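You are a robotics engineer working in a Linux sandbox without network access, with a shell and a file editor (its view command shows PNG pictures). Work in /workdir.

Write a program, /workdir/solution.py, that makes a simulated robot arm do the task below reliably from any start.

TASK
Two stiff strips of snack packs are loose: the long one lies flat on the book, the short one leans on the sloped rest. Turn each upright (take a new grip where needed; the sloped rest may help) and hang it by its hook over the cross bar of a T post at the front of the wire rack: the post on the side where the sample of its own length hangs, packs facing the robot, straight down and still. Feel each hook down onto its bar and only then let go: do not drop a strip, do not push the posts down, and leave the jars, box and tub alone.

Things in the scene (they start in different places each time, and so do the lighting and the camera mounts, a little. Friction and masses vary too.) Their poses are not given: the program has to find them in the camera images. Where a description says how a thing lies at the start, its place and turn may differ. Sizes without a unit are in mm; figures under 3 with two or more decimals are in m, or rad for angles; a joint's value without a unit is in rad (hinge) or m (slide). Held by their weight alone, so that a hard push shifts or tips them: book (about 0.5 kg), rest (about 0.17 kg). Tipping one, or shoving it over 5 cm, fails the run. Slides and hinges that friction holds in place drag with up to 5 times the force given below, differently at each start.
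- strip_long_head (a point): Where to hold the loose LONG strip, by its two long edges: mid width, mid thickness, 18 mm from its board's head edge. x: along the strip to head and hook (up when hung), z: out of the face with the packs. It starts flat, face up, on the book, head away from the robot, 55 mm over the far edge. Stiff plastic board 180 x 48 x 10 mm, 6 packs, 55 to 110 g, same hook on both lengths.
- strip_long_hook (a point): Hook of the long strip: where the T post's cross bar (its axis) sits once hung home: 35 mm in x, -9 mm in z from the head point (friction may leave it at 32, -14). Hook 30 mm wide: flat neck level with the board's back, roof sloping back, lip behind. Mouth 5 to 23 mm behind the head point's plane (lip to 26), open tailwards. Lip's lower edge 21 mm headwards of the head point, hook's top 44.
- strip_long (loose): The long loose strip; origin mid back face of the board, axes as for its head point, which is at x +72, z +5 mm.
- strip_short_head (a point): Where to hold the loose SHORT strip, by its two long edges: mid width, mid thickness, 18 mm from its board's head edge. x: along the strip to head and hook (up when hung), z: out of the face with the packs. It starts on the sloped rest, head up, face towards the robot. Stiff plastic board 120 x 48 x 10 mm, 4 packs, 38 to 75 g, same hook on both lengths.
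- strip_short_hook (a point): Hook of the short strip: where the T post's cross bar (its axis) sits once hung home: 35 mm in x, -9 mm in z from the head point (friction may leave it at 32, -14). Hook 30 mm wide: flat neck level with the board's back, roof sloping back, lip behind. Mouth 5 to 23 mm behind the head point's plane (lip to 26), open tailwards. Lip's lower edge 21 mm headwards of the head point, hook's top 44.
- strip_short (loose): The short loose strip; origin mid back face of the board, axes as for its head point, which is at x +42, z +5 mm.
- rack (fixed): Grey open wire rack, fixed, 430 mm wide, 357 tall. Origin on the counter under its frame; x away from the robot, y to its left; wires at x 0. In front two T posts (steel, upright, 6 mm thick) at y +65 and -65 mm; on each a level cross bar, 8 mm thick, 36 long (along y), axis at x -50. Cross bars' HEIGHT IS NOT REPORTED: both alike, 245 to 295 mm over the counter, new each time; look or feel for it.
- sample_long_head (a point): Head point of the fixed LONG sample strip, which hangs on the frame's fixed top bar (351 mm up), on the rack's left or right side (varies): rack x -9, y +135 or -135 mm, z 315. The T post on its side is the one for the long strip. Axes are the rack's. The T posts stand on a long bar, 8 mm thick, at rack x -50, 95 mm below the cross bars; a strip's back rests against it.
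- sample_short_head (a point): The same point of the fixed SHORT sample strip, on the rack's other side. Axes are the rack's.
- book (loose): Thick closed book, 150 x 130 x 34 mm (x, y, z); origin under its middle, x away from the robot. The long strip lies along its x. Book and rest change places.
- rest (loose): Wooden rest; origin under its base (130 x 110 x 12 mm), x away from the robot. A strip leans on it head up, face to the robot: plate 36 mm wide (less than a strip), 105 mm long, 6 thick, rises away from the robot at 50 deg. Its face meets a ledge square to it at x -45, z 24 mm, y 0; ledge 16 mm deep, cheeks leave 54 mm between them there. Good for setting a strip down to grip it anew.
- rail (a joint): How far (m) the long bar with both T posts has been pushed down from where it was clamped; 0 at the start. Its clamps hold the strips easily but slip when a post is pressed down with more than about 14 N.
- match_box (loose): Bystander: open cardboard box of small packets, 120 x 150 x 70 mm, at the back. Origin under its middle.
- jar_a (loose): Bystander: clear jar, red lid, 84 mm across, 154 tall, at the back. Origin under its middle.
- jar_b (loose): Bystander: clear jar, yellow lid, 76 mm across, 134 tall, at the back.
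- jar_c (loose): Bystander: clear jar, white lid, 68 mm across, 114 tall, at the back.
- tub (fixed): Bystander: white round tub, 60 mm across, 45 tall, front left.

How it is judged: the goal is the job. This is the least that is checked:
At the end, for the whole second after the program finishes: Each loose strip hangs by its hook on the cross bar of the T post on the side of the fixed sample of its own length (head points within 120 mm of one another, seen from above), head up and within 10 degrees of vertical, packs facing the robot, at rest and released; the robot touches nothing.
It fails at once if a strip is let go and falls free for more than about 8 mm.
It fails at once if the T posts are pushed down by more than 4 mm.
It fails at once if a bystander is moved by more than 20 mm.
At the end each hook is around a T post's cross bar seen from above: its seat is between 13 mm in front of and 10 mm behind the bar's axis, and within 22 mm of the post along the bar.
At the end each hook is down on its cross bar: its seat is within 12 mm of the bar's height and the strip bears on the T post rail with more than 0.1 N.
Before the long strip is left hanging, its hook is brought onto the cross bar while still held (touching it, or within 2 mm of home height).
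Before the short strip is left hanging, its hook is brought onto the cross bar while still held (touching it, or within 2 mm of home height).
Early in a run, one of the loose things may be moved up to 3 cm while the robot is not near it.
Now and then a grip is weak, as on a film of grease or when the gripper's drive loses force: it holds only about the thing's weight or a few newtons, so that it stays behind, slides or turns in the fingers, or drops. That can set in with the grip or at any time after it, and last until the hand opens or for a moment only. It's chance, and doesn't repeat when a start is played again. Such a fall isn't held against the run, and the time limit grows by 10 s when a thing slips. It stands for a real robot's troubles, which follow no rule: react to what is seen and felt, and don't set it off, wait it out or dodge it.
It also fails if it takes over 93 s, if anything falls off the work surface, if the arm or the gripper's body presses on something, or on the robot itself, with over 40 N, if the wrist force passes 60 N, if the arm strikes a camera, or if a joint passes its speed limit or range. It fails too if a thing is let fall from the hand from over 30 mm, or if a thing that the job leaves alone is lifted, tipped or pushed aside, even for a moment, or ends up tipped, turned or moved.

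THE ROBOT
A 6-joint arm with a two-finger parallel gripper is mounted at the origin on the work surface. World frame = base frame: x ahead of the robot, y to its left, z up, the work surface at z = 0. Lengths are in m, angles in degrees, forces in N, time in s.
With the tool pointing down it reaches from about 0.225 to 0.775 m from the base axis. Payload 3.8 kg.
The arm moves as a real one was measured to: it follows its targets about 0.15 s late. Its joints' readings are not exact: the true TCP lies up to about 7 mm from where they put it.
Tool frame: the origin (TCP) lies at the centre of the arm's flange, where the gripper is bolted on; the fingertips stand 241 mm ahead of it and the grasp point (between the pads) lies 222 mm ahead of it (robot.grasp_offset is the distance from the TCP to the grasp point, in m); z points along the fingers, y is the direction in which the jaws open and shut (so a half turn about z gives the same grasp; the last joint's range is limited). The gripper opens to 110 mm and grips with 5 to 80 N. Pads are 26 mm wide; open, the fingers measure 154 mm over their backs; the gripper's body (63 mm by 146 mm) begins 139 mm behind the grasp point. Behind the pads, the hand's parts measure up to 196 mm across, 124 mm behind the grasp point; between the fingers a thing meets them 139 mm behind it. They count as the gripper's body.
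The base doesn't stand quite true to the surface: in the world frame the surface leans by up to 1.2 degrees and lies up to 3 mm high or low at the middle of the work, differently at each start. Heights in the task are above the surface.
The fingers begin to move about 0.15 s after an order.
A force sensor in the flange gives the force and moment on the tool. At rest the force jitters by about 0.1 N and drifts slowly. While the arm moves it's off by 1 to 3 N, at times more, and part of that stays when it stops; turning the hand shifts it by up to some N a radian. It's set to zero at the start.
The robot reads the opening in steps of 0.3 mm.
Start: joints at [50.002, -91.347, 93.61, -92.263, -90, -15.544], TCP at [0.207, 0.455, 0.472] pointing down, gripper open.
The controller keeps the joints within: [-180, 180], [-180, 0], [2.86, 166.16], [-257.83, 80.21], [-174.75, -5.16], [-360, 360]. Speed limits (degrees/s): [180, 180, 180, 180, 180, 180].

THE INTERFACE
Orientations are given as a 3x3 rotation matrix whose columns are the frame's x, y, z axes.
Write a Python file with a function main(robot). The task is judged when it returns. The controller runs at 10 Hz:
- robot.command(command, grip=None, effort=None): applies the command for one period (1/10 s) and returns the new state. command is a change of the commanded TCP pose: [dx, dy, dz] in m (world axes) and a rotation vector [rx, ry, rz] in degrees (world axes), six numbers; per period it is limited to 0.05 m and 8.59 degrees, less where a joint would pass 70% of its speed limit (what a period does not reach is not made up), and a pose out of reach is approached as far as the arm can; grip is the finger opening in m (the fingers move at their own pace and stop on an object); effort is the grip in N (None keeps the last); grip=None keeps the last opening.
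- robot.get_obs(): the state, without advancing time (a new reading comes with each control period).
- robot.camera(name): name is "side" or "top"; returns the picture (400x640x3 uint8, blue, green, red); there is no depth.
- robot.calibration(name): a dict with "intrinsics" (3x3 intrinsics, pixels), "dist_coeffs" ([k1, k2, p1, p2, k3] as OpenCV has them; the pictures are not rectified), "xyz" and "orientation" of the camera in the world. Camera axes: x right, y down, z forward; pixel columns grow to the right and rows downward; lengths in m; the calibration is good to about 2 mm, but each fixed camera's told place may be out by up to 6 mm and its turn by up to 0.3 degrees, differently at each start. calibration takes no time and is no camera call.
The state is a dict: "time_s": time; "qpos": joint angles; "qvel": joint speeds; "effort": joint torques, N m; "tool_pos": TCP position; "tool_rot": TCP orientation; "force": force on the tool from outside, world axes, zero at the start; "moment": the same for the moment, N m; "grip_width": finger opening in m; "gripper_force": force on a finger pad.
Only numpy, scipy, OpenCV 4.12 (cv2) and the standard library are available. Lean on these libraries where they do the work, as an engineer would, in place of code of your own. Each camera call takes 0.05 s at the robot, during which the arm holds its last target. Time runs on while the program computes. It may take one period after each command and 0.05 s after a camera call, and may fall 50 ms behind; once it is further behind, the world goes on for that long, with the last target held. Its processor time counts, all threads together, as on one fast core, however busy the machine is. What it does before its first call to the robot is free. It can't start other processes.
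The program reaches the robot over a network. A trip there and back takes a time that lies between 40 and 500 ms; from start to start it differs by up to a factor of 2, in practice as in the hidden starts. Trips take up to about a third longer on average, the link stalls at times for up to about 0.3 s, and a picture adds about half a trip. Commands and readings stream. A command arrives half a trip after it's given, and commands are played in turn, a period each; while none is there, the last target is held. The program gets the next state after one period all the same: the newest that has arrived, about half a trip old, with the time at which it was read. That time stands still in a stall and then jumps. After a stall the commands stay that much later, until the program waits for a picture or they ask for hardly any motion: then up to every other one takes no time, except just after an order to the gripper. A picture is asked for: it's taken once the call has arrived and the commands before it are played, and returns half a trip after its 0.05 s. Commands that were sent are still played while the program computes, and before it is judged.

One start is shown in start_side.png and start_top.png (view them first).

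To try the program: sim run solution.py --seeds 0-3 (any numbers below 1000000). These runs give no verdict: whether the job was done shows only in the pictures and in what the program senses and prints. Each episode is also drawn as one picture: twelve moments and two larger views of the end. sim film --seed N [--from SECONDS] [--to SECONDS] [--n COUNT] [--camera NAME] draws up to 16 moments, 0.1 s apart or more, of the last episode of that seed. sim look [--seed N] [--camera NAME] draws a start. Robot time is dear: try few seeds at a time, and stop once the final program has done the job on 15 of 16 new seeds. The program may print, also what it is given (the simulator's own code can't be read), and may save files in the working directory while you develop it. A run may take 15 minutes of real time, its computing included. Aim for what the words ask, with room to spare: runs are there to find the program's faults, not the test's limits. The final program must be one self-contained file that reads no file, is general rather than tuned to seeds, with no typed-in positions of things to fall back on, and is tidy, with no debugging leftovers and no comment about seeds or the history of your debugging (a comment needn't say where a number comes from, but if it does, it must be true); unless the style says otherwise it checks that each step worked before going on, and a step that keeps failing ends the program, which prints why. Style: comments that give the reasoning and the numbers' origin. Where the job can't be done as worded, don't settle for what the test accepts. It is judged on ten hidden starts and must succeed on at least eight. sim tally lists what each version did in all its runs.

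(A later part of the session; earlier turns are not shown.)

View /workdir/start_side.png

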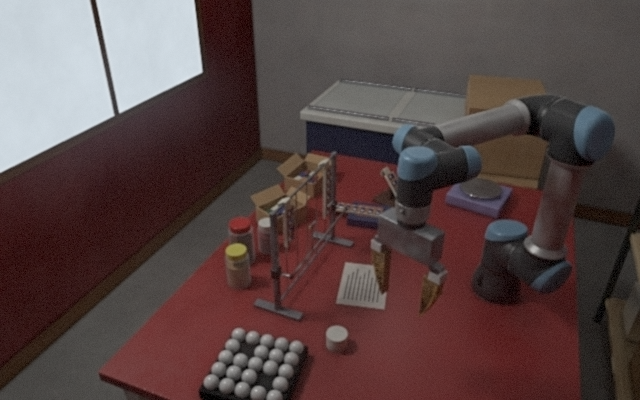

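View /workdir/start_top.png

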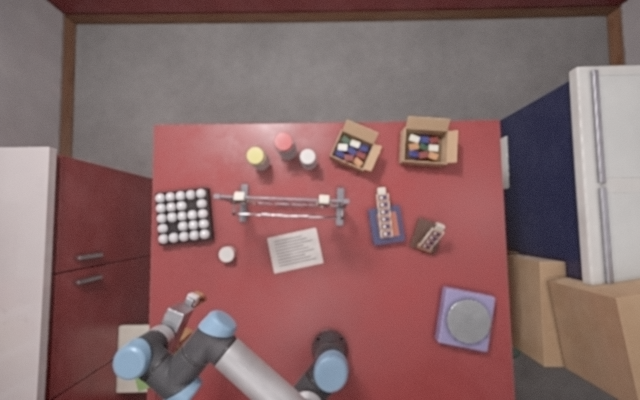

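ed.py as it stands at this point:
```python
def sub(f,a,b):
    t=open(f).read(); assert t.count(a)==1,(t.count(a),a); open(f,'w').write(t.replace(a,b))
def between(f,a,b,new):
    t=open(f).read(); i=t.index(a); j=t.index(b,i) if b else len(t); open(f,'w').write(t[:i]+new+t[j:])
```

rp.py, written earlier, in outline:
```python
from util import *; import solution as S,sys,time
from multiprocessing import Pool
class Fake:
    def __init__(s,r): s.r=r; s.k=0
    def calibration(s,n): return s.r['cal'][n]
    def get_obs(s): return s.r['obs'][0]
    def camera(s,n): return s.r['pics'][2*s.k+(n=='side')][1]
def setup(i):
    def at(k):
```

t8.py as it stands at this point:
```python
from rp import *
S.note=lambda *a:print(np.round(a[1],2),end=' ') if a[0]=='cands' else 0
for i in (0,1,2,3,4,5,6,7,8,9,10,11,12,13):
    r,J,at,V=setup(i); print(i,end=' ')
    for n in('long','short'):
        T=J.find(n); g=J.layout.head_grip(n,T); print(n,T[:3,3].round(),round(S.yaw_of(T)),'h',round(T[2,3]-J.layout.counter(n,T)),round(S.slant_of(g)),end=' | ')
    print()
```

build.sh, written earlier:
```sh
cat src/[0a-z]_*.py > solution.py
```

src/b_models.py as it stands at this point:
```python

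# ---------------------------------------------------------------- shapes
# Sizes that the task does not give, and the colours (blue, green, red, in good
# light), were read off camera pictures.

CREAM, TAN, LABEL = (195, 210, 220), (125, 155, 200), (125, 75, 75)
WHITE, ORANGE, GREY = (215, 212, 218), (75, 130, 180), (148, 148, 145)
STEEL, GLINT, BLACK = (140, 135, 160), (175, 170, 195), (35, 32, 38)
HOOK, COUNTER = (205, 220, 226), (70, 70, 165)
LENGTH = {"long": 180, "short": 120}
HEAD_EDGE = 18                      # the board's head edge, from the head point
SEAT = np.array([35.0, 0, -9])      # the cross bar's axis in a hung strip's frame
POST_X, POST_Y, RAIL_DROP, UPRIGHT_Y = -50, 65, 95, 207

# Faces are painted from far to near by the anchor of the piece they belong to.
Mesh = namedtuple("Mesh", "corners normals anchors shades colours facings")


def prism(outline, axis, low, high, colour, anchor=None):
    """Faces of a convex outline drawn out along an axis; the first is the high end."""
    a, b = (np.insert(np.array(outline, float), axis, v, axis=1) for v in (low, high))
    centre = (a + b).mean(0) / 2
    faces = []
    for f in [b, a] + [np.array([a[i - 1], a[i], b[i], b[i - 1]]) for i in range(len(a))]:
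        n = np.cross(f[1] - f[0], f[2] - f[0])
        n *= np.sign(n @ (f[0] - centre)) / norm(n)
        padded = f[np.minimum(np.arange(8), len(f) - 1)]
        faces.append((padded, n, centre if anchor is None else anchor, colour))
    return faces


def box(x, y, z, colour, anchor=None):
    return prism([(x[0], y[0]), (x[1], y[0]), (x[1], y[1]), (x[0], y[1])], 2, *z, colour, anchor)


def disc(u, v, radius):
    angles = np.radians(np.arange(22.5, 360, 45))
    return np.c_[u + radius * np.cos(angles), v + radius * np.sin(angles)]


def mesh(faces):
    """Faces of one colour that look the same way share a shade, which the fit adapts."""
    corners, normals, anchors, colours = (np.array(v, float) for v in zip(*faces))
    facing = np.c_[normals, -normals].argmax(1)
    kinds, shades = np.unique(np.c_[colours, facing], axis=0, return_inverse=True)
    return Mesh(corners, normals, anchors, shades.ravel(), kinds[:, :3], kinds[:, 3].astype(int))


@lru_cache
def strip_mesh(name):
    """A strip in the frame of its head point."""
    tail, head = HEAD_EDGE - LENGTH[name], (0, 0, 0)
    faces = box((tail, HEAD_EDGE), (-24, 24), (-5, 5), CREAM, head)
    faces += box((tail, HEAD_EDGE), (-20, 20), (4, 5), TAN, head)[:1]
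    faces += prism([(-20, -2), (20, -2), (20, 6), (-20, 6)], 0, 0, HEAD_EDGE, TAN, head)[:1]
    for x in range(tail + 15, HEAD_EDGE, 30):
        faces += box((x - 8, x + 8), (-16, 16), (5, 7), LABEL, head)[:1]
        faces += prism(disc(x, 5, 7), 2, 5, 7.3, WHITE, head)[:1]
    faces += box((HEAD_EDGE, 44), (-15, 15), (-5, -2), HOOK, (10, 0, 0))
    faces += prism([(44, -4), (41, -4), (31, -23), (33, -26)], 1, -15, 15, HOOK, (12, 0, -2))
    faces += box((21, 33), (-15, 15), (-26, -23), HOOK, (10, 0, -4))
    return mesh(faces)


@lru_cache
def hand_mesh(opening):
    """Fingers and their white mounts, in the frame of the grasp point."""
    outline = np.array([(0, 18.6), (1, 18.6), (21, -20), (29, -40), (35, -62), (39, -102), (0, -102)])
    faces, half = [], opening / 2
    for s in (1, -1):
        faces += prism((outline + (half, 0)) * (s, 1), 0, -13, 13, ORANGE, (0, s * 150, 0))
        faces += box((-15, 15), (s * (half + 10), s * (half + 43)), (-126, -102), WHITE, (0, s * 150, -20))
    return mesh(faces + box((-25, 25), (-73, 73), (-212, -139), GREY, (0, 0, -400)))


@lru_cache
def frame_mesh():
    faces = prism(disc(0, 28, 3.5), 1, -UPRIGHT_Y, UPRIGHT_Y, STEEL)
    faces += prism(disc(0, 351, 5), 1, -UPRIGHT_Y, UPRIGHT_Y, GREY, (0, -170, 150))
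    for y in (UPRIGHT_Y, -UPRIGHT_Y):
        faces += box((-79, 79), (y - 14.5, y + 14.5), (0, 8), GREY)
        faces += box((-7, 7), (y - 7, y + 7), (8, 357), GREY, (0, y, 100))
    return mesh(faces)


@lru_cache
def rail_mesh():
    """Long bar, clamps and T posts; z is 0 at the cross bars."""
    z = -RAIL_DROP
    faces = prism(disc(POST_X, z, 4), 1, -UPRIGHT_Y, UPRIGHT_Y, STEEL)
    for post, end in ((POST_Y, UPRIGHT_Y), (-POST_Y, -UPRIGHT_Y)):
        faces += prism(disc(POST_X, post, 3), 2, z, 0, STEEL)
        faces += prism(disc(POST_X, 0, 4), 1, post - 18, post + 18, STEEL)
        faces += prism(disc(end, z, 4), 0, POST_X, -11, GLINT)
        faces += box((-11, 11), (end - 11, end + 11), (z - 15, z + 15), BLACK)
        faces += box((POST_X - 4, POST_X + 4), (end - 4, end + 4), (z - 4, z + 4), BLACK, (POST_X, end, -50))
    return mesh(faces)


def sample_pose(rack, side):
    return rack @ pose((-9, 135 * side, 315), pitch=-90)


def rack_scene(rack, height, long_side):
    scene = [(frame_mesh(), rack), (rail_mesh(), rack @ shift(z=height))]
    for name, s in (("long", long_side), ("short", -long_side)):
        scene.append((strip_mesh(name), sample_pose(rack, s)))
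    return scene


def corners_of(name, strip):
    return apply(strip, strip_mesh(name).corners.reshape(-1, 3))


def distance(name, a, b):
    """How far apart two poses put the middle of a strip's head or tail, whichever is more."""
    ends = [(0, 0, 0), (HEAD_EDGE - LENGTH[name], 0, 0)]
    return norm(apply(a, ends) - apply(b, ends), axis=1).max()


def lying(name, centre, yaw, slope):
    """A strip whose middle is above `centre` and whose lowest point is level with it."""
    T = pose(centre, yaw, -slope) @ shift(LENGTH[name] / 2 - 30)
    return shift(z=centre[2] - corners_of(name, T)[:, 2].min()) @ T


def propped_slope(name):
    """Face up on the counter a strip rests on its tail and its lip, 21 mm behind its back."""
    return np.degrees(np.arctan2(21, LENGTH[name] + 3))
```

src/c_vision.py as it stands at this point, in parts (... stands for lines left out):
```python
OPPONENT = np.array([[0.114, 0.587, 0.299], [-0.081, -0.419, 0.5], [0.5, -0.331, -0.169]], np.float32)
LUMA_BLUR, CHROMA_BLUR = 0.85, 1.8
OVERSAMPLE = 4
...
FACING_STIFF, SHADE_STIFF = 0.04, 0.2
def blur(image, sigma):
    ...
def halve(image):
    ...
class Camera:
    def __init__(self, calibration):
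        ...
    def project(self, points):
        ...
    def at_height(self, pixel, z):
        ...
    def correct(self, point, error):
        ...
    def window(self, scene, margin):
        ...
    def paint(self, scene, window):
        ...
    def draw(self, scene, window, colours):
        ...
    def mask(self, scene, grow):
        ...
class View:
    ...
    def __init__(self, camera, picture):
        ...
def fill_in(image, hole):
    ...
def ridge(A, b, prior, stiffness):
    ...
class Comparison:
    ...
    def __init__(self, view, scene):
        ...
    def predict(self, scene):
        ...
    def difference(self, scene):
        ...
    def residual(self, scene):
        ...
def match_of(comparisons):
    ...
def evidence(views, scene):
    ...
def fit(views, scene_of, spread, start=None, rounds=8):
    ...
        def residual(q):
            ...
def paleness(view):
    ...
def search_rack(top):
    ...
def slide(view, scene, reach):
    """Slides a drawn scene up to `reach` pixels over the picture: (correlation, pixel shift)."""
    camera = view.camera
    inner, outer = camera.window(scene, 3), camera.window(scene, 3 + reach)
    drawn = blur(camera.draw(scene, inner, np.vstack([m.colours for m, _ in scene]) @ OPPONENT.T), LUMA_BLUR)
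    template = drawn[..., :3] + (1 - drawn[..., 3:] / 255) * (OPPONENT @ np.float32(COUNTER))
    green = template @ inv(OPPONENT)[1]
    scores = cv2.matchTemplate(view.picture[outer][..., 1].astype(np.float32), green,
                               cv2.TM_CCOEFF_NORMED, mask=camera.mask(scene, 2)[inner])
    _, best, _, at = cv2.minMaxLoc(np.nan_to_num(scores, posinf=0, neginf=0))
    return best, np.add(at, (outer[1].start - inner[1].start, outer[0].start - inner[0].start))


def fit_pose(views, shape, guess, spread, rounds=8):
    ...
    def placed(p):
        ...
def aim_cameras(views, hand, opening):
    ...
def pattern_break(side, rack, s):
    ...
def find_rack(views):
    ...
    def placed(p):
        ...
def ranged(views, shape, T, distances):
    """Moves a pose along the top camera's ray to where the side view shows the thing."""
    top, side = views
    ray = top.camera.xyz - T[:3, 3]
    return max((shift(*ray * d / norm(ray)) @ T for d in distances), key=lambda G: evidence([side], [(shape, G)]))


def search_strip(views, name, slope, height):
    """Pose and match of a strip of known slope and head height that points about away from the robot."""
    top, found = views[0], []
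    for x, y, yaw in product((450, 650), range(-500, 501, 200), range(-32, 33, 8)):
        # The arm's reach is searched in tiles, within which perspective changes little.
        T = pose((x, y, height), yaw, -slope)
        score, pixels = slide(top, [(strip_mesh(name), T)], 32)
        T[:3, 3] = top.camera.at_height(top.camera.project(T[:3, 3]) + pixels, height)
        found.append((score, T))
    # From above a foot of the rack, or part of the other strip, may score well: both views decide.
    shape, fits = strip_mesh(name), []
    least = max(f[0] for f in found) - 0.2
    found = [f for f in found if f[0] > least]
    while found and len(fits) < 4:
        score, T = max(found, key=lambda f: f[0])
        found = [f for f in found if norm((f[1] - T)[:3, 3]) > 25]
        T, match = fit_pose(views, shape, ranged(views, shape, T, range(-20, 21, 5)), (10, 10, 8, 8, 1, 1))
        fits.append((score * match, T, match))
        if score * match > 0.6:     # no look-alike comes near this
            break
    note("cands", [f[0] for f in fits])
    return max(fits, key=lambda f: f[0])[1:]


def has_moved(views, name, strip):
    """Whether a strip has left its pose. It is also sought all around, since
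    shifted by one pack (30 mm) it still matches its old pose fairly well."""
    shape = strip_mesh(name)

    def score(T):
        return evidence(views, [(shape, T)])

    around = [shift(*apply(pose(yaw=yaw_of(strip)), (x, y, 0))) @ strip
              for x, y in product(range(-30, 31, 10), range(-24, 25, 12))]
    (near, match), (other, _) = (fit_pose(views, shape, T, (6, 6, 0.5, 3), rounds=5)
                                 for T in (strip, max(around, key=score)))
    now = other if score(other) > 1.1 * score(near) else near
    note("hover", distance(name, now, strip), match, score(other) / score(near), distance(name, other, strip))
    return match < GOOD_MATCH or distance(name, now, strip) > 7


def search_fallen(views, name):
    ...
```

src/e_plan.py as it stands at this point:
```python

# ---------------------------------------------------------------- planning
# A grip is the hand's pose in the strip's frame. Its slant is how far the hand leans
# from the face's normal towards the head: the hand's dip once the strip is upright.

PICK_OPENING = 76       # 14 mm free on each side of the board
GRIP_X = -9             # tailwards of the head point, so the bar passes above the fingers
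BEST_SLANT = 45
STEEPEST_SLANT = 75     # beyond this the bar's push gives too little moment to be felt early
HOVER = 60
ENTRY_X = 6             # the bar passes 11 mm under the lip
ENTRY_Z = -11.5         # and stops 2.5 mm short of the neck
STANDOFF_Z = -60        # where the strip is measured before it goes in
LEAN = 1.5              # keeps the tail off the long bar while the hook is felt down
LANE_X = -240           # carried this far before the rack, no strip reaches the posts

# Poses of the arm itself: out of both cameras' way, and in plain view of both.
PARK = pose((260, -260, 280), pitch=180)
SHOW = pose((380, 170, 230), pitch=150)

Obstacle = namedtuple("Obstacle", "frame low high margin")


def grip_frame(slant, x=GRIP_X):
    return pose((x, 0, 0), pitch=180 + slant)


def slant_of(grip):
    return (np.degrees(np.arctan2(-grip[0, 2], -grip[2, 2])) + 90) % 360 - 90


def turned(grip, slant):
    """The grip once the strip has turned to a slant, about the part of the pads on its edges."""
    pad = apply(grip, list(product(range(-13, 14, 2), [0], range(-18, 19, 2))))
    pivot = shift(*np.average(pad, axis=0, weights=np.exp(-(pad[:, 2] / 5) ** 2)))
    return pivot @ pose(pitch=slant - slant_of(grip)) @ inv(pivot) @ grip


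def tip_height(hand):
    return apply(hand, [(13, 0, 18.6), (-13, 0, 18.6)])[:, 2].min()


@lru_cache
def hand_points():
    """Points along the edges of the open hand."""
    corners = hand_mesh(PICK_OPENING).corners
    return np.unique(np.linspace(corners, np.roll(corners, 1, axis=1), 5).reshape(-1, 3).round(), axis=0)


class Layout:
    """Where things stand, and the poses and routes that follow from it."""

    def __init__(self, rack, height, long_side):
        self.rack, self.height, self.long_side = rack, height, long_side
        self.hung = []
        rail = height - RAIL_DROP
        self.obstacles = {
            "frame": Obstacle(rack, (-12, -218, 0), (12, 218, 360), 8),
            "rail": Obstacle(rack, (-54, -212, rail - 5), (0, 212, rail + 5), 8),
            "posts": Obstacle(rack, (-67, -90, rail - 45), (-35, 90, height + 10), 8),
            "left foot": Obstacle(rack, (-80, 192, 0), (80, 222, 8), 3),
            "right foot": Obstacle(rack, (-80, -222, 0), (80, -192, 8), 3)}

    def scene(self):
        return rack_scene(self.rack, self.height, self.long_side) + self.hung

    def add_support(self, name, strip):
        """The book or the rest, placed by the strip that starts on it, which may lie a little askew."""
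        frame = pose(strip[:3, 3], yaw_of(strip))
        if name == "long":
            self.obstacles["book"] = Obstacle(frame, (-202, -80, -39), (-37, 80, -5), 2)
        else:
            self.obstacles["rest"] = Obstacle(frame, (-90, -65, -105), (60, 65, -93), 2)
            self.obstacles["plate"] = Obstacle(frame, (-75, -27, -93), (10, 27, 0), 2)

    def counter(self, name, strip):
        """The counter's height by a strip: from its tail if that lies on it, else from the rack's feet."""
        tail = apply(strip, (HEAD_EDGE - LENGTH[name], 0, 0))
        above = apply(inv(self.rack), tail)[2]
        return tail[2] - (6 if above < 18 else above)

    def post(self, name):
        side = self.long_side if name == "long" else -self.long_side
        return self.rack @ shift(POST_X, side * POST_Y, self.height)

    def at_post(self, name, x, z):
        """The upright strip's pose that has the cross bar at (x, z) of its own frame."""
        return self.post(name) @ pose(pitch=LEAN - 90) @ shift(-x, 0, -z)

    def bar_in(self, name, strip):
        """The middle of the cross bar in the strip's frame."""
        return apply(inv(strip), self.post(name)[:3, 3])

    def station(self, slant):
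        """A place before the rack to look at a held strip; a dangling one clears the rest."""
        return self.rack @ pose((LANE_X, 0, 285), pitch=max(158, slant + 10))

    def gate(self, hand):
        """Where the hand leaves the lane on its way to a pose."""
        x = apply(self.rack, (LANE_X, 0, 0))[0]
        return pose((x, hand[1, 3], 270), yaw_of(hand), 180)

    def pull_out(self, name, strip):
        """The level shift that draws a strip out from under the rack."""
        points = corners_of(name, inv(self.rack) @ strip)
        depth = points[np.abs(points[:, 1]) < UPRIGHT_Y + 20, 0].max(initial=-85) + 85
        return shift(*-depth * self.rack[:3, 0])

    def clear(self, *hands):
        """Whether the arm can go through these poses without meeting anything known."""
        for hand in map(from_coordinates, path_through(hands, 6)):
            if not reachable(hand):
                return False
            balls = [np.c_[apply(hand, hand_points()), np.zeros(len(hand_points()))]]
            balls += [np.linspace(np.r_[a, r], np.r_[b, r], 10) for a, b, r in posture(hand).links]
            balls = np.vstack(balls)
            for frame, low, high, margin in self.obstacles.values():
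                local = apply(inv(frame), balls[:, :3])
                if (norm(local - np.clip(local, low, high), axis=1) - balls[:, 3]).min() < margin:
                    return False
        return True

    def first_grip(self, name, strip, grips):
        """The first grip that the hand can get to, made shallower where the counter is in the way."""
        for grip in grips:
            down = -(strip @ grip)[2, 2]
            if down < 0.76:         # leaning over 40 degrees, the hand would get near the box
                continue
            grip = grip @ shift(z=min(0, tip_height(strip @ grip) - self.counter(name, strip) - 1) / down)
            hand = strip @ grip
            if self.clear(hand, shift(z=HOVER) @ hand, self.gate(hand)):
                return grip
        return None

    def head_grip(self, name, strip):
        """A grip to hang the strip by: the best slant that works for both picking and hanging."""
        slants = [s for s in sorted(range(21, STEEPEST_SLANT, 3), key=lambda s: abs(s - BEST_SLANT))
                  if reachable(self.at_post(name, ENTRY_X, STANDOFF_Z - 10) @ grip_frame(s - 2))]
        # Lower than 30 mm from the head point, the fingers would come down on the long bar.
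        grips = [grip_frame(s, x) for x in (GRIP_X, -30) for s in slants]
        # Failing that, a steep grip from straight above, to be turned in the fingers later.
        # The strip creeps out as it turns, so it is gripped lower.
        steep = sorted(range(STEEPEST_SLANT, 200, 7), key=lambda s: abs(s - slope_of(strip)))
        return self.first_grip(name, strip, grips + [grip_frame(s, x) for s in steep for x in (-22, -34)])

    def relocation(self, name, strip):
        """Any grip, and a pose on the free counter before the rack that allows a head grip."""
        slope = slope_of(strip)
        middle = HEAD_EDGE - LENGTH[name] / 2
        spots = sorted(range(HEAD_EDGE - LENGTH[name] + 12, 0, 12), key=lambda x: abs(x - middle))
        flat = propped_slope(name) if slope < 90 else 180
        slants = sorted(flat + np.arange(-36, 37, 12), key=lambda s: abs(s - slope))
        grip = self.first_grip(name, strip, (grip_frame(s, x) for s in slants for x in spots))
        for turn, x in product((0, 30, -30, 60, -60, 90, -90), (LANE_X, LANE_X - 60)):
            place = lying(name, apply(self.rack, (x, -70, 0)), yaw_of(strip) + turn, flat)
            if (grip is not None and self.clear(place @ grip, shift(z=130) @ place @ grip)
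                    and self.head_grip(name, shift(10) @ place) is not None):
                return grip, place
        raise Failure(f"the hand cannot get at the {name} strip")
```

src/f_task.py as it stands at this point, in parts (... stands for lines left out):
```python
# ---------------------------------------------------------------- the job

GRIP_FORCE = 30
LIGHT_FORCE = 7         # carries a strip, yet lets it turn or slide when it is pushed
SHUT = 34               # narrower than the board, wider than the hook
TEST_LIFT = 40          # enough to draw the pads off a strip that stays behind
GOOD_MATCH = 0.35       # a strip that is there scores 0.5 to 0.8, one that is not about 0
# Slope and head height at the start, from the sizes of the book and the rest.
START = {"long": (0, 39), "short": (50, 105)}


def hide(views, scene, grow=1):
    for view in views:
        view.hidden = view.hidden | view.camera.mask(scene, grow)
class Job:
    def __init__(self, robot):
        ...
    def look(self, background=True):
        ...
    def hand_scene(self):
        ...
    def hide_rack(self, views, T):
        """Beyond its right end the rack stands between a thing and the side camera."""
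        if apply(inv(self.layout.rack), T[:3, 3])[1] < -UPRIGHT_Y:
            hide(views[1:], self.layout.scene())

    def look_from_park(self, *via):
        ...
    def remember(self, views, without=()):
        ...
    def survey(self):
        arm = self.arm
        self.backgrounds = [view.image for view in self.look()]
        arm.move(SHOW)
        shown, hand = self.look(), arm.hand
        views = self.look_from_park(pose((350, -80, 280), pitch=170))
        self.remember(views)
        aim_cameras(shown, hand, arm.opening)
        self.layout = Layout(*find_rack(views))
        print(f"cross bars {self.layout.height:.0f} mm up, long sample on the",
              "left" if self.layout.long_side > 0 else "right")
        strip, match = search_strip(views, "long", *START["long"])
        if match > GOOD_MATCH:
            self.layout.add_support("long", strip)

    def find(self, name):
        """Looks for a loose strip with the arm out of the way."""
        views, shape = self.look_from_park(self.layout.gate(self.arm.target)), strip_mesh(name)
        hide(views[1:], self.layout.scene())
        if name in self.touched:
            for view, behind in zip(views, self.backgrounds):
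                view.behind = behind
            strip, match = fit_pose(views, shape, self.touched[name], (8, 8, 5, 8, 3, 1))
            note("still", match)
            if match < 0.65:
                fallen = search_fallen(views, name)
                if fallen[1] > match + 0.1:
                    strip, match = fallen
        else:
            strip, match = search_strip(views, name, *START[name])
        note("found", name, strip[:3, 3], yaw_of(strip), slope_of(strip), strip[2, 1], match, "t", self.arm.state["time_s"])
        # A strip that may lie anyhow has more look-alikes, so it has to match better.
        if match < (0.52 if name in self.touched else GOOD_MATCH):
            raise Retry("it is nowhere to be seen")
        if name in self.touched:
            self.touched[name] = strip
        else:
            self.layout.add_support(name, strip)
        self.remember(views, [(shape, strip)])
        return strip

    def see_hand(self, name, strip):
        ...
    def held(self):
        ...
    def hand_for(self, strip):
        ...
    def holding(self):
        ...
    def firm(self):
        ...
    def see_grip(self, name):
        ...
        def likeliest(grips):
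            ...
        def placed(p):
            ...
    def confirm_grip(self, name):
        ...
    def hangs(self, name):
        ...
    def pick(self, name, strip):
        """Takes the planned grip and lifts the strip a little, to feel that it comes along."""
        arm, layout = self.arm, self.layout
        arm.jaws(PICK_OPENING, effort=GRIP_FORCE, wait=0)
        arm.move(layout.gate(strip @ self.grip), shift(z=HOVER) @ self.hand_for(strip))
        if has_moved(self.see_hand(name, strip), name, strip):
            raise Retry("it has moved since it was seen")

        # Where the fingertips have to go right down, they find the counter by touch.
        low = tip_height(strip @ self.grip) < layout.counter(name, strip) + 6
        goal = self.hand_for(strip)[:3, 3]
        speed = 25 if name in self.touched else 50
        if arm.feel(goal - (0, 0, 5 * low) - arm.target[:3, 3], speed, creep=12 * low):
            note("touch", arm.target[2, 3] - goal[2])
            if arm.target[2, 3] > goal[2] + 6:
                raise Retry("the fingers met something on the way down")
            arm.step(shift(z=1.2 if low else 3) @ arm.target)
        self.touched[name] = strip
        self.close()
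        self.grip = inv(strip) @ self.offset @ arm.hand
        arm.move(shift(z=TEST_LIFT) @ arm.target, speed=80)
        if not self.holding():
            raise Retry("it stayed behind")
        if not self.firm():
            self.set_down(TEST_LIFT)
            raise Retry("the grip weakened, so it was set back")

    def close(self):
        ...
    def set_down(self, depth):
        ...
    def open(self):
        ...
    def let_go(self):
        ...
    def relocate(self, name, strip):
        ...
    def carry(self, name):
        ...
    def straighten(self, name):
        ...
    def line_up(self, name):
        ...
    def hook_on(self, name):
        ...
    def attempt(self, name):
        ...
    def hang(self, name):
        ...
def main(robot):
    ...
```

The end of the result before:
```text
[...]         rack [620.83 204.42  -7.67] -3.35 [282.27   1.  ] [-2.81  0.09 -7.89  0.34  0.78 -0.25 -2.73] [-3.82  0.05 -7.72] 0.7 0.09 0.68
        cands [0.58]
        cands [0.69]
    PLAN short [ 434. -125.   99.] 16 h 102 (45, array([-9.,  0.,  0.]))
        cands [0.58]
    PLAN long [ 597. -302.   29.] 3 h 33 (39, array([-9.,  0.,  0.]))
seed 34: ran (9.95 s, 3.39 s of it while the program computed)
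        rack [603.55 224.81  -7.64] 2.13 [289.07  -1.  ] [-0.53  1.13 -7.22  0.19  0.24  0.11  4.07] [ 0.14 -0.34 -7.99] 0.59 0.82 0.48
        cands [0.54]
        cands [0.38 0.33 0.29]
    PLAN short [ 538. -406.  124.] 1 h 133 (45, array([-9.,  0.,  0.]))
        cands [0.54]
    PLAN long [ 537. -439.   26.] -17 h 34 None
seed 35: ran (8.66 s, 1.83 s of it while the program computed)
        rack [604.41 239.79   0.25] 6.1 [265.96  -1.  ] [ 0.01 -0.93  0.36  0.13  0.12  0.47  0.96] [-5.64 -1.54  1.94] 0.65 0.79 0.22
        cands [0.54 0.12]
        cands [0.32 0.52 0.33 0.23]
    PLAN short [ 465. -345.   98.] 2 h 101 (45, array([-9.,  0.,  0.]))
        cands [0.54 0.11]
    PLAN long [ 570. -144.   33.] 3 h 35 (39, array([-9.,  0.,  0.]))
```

```bash
cd /workdir; python3 - <<'E'
from ed import *
f='src/b_models.py'
sub(f,"LENGTH = {","BLUE, RUST, WOOD = (110, 70, 68), (85, 110, 190), (55, 68, 90)\nLENGTH = {")
sub(f,"\n# Faces are painted","# How each strip starts on its support: flat on the book, and leaning on the rest.\nSTART = {\"long\": shift(112, 0, 39), \"short\": pose((-45, 0, 24), pitch=-50) @ shift(102, 0, 5)}\n\n# Faces are painted")
sub(f,"@lru_cache\ndef hand_mesh",'''@lru_cache
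def support_mesh(name):
    """The book or the rest; anchored far down, so as to be painted before its strip."""
    under = (0, 0, -500)
    if name == "long":
        return mesh(box((-75, 75), (-65, 65), (0, 34), BLUE, under)
                    + box((-45, 45), (-39, 39), (33, 34), RUST, under)[:1])
    return mesh(box((-65, 65), (-55, 55), (0, 12), WOOD, under)
                + prism([(-45, 24), (22, 104), (27, 100), (-40, 20)], 1, -18, 18, WOOD, under))


@lru_cache
def hand_mesh''')
f='src/c_vision.py'
between(f,"    green = template @","    return best, np.add",'''    stress = np.float32([1, 2, 2])      # hue tells more than brightness, which shadows change
    scores = cv2.matchTemplate(view.image[outer] * stress, template * stress, cv2.TM_CCOEFF_NORMED)
    _, best, _, at = cv2.minMaxLoc(scores)
''')
between(f,"def search_strip","def has_moved",'''def search_strip(views, name, rack):
    """Poses of a strip and of the support it starts on, and their match."""
    top = views[0]

    def scene(support, askew=np.eye(4)):
        return [(support_mesh(name), support), (strip_mesh(name), support @ START[name] @ askew)]

    # The arm's reach is searched in tiles, within which perspective changes little.
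    found = []
    for x, y, yaw in product((380, 580), range(-500, 501, 200), range(-32, 33, 8)):
        T = pose((x, y, -apply(inv(rack), (x, y, 0))[2]), yaw)
        score, pixels = slide(top, scene(T), 30)
        T[:3, 3] = top.camera.at_height(top.camera.project(T[:3, 3]) + pixels, T[2, 3])
        found.append((score, T))
    _, rough = max(found, key=lambda f: f[0])
    note("cands", [_, max(f[0] for f in found if norm((f[1] - rough)[:3, 3]) > 60)])

    # First as one piece, which the large support keeps from slipping by a pack; then the strip freed.
    p, _ = fit(views, lambda p: scene(rough @ pose(p[:3], p[3])), (8, 8, 6, 6), rounds=5)
    rough = rough @ pose(p[:3], p[3])
    freedom = (8, 8, 5) if name == "long" else (0.5, 2, 2)

    def placed(p):
        return scene(rough @ pose(p[:3], *p[3:6]), pose((*p[6:8], 0), p[8]))

    # The long strip may have been shifted on the book.
    shifts = product(range(-30, 31, 10), repeat=2) if name == "long" else [(0, 0)]
    start = max((np.r_[np.zeros(6), s, 0] for s in shifts), key=lambda p: match_of([Comparison(top, placed(p))]))
    p, match = fit(views, placed, (5, 5, 5, 4, 0.7, 0.7, *freedom), start, rounds=6)
    note("cands", p[6:])
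    (_, support), (_, strip) = placed(p)
    return strip, support, match


''')
f='src/e_plan.py'
between(f,"    def add_support","    def counter",'''    def add_support(self, name, frame):
        """The book or the rest, 8 mm wider all round for what the cameras may be off by."""
        if name == "long":
            self.obstacles["book"] = Obstacle(frame, (-83, -73, 0), (83, 73, 34), 1)
        else:
            self.obstacles["rest"] = Obstacle(frame, (-73, -63, 0), (73, 63, 12), 1)
            self.obstacles["plate"] = Obstacle(frame, (-65, -26, 12), (35, 26, 105), 1)

''')
sub(f,'''8 mm wider all round for what the cameras may be off by''','''a little oversize for what the cameras may be off by''')
sub(f,"(83, 73, 34)","(77, 73, 34)")
sub(f,"        grips = [grip_frame(s, x) for x in (GRIP_X, -30) for s in slants]\n","        # In a tight spot the hand comes in a little askew; closing turns the strip square to it.\n        grips = [shift(x) @ pose(yaw=yaw) @ grip_frame(s, 0) for x in (GRIP_X, -30) for yaw in (0, -10, 10) for s in slants]\n")
f='src/f_task.py'
between(f,"# Slope and head height","\n\ndef hide","")
sub(f,'strip, match = search_strip(views, "long", *START["long"])','hide(views[1:], self.layout.scene())\n        _, book, match = search_strip(views, "long", self.layout.rack)')
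sub(f,'add_support("long", strip)','add_support("long", book)')
sub(f,"strip, match = search_strip(views, name, *START[name])","strip, support, match = search_strip(views, name, self.layout.rack)")
sub(f,"add_support(name, strip)","add_support(name, support)")
sub(f,"        self.grip = inv(strip) @ self.offset @ arm.hand\n","        x, _, z = (inv(strip) @ self.offset @ arm.hand)[:3, 3]\n        self.grip = shift(z=z) @ grip_frame(slant_of(self.grip), x)     # the jaws centre it and square it\n")
E
sh build.sh; cat > t8.py <<'E'
from rp import *
def one(i):
    o=[i]; S.note=lambda *a:o.append(np.round(a[1],2) if a[0]=='cands' else round(float(a[6]),2)) if a[0] in('cands','found') else 0
    r,J,at,V=setup(i); L=[]
    for n in('short','long'):
        t=time.process_time();T=J.find(n); g=J.layout.head_grip(n,T); o+=[T[:3,3].round(),round(S.yaw_of(T)),'h',round(T[2,3]-J.layout.counter(n,T)),g is not None and (round(S.slant_of(g)),round(S.yaw_of(g))),round(time.process_time()-t,1),'|']
        L+=[np.hstack(show(S,v,[(S.support_mesh(n),J.layout.obstacles['book' if n=='long' else 'rest'].frame),(S.strip_mesh(n),T)],2)[:2]) for v in V]
    im=cv2.resize(np.clip(show(S,V[1],J.layout.scene(),1)[0],0,255).astype(np.uint8),None,fx=2,fy=2,interpolation=cv2.INTER_CUBIC)[:260]; cv2.putText(im,'%d %s'%(i,'L' if J.layout.long_side>0 else 'R'),(0,20),0,.7,(0,255,0),2)
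    return o,L,im
R=Pool(4).map(one,list(range(14))+list(range(20,36)))
for o,_,_ in R: print(*o)
cv2.imwrite('a.png',grid(sum([r[1] for r in R if r[0][0] in(11,12,21,24,28,30,31,34,35,23,6,4)],[]),8)); cv2.imwrite('b.png',grid([r[2] for r in R[14:]],6))
E
OMP_NUM_THREADS=1 python3 t8.py
```

View /workdir/a.png

View /workdir/b.png

```text
0 [0.85 0.58] [ 0.05 -0.02 -1.  ] 0.72 [ 493. -142.   97.] 6 h 101 (45, 0) 0.7 | [0.81 0.44] [ 0.04  8.82 -0.67] 0.69 [ 622. -310.   28.] -3 h 34 (36, 0) 1.0 |
1 [0.87 0.61] [-0.05 -0.16  0.43] 0.73 [ 464. -388.  103.] 5 h 103 (45, 0) 0.6 | [0.86 0.48] [-1.18  4.63 -1.81] 0.77 [ 592. -203.   34.] -3 h 35 (39, 0) 0.9 |
2 [0.89 0.58] [-0.23 -0.6  -0.69] 0.72 [ 467. -196.   93.] -4 h 102 (45, 0) 0.6 | [0.86 0.51] [ 0.38  0.98 -2.16] 0.75 [ 543. -431.   26.] -14 h 37 (36, 0) 0.8 |
3 [0.79 0.56] [-0.1  -1.16 -1.1 ] 0.64 [ 456. -428.   91.] 0 h 105 (45, 0) 0.7 | [0.86 0.47] [ 1.63  2.1  -2.2 ] 0.73 [ 578. -246.   28.] -19 h 40 (39, 0) 1.1 |
4 [0.81 0.6 ] [ 0.19 -1.39  0.64] 0.6 [ 463. -314.  103.] -2 h 102 (45, 0) 0.6 | [0.81 0.39] [-2.21  1.59 -1.7 ] 0.72 [ 578. -135.   33.] 3 h 33 (33, 0) 0.9 |
5 [0.88 0.56] [ 0.23 -1.42 -1.08] 0.75 [ 502. -139.   92.] 2 h 101 (45, 0) 0.6 | [0.86 0.49] [-1.61 -2.83  0.92] 0.81 [ 537. -423.   19.] -3 h 32 (39, 0) 0.9 |
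6 [0.85 0.55] [0.01 0.13 1.24] 0.7 [ 544. -140.   99.] 10 h 100 (45, 0) 0.6 | [0.81 0.46] [ 1.06 -4.91 -1.78] 0.69 [ 579. -368.   31.] 4 h 32 (39, 0) 0.9 |
7 [0.74 0.54] [ 0.18 -0.22 -0.73] 0.61 [ 568. -176.   94.] -11 h 103 (45, 0) 0.6 | [0.89 0.41] [ 0.18  1.35 -1.14] 0.76 [ 580. -343.   26.] -9 h 37 (39, 0) 1.0 |
8 [0.81 0.58] [-0.01 -0.73  0.02] 0.67 [ 493. -198.   97.] -13 h 101 (45, 0) 0.6 | [0.79 0.37] [-2.85 -2.86  0.38] 0.7 [ 546. -395.   32.] 0 h 36 (36, 0) 0.9 |
9 [0.86 0.63] [-0.16  0.14  0.46] 0.78 [ 499. -412.   98.] 0 h 100 (45, 0) 0.5 | [0.86 0.5 ] [-0.24  7.45  0.53] 0.8 [ 568. -154.   31.] 0 h 35 (39, 0) 0.9 |
10 [0.86 0.57] [ 0.05  0.38 -0.3 ] 0.74 [ 560. -152.   98.] 0 h 101 (45, 0) 0.6 | [0.89 0.38] [-2.58 -2.3  -0.82] 0.76 [ 585. -400.   30.] -6 h 34 (33, 0) 0.9 |
11 [0.85 0.55] [ 0.29 -1.94  0.98] 0.67 [ 452. -375.   92.] -13 h 101 (45, 0) 0.6 | [0.78 0.42] [-0.41  1.5   1.46] 0.68 [ 573. -166.   26.] 15 h 36 (39, 0) 0.9 |
12 [0.61 0.6 ] [-0.22 -0.44 -0.34] 0.55 [ 466. -369.  101.] -10 h 107 (45, 0) 0.6 | [0.75 0.4 ] [ 2.13  1.95 -1.15] 0.75 [ 658. -178.   35.] 4 h 40 (36, 0) 0.9 |
13 [0.9  0.52] [0.05 0.59 1.13] 0.74 [ 564. -411.   93.] -3 h 99 (45, 0) 0.6 | [0.86 0.5 ] [-0.36 -3.45  1.87] 0.8 [ 581. -261.   30.] -10 h 33 (39, 0) 1.0 |
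20 [0.75 0.59] [ 0.03 -0.53  1.07] 0.63 [ 442. -147.   95.] 9 h 101 (45, 0) 0.6 | [0.74 0.38] [-0.51  0.85  1.23] 0.62 [ 543. -335.   34.] -3 h 37 (39, 0) 1.0 |
21 [0.82 0.57] [0.17 0.62 0.35] 0.68 [ 502. -432.  100.] -17 h 97 (45, 0) 0.7 | [0.81 0.49] [ 0.01  6.83 -1.14] 0.78 [ 629. -202.   33.] 1 h 33 (39, 0) 1.0 |
22 [0.8  0.62] [ 0.07 -0.14  0.04] 0.65 [ 472. -145.   95.] 2 h 100 (45, 0) 0.6 | [0.83 0.47] [1.18 9.37 0.11] 0.75 [ 547. -341.   31.] 0 h 36 (39, 0) 1.0 |
23 [0.78 0.6 ] [0.06 0.27 0.12] 0.59 [ 473. -120.   99.] 12 h 105 (45, 0) 0.6 | [0.86 0.37] [ 0.76  6.46 -0.09] 0.72 [ 556. -359.   34.] -12 h 38 (39, 0) 1.0 |
24 [0.9  0.57] [ 0.14 -0.11 -0.63] 0.77 [ 503. -416.   92.] -21 h 103 (45, 0) 0.6 | [0.84 0.54] [ 1.73  7.06 -0.9 ] 0.77 [ 602. -150.   30.] 10 h 38 False 1.0 |
25 [0.72 0.59] [ 0.29 -0.13  0.69] 0.57 [ 567. -155.   97.] 4 h 100 (45, 0) 0.5 | [0.84 0.38] [ 0.58 -0.35 -2.2 ] 0.75 [ 543. -366.   32.] -9 h 34 (39, 0) 1.0 |
26 [0.83 0.59] [-0.25 -0.38  0.31] 0.7 [ 465. -388.  103.] 6 h 105 (45, 0) 0.6 | [0.86 0.38] [-2.76  4.76 -0.21] 0.79 [ 579. -188.   35.] -3 h 38 (39, 0) 0.8 |
27 [0.75 0.56] [ 0.05 -2.18 -0.68] 0.67 [ 499. -325.   90.] 8 h 98 (45, 0) 0.6 | [0.84 0.41] [ 0.2  -2.37  1.55] 0.79 [ 594. -142.   29.] 5 h 35 (39, 0) 0.8 |
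28 [0.69 0.58] [ 0.26 -0.33  0.38] 0.57 [ 499. -375.   99.] -11 h 102 (45, 0) 0.6 | [0.85 0.42] [1.47 2.33 1.29] 0.75 [ 602. -193.   33.] -5 h 36 (39, 0) 1.0 |
29 [0.88 0.6 ] [ 0.39 -0.45 -0.14] 0.74 [ 523. -405.  105.] 2 h 104 (45, 0) 0.6 | [0.83 0.49] [ 2.65  4.32 -1.97] 0.68 [ 634. -139.   32.] 13 h 35 (39, 0) 1.0 |
30 [0.61 0.6 ] [ 0.14 -0.99  0.58] 0.51 [ 489. -359.   98.] -4 h 107 (45, 0) 0.5 | [0.76 0.39] [ 4.62  4.66 -2.43] 0.74 [ 613. -210.   31.] -8 h 40 (39, 0) 0.8 |
31 [0.82 0.54] [-0.17 -1.5  -0.  ] 0.7 [ 533. -368.   94.] 8 h 106 (45, 0) 0.6 | [0.78 0.43] [1.03 6.27 0.46] 0.69 [ 569. -179.   28.] 5 h 39 (39, 0) 0.9 |
32 [0.86 0.55] [ 0.23 -0.28 -0.2 ] 0.71 [ 536. -153.   95.] 15 h 102 (45, 0) 0.5 | [0.92 0.52] [ 0.76 -3.45 -1.08] 0.82 [ 572. -431.   27.] -9 h 36 (33, 0) 0.9 |
33 [0.88 0.56] [-0.31 -0.41  0.18] 0.65 [ 434. -124.   99.] 17 h 102 (45, 0) 0.6 | [0.86 0.51] [ 0.23 -0.02 -0.37] 0.68 [ 597. -301.   30.] 4 h 33 (39, 0) 0.9 |
34 [0.72 0.54] [0.19 0.03 0.54] 0.53 [ 440. -211.   93.] -8 h 100 (45, 0) 0.5 | [0.82 0.42] [ 0.23 -4.78  0.22] 0.65 [ 537. -439.   26.] -18 h 34 (33, 0) 0.8 |
35 [0.79 0.62] [ 0.15 -0.75 -0.19] 0.62 [ 465. -346.   96.] 4 h 100 (45, 0) 0.5 | [0.78 0.4 ] [-2.51  8.77 -1.87] 0.73 [ 570. -144.   32.] 3 h 34 (30, 0) 0.8 |
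```

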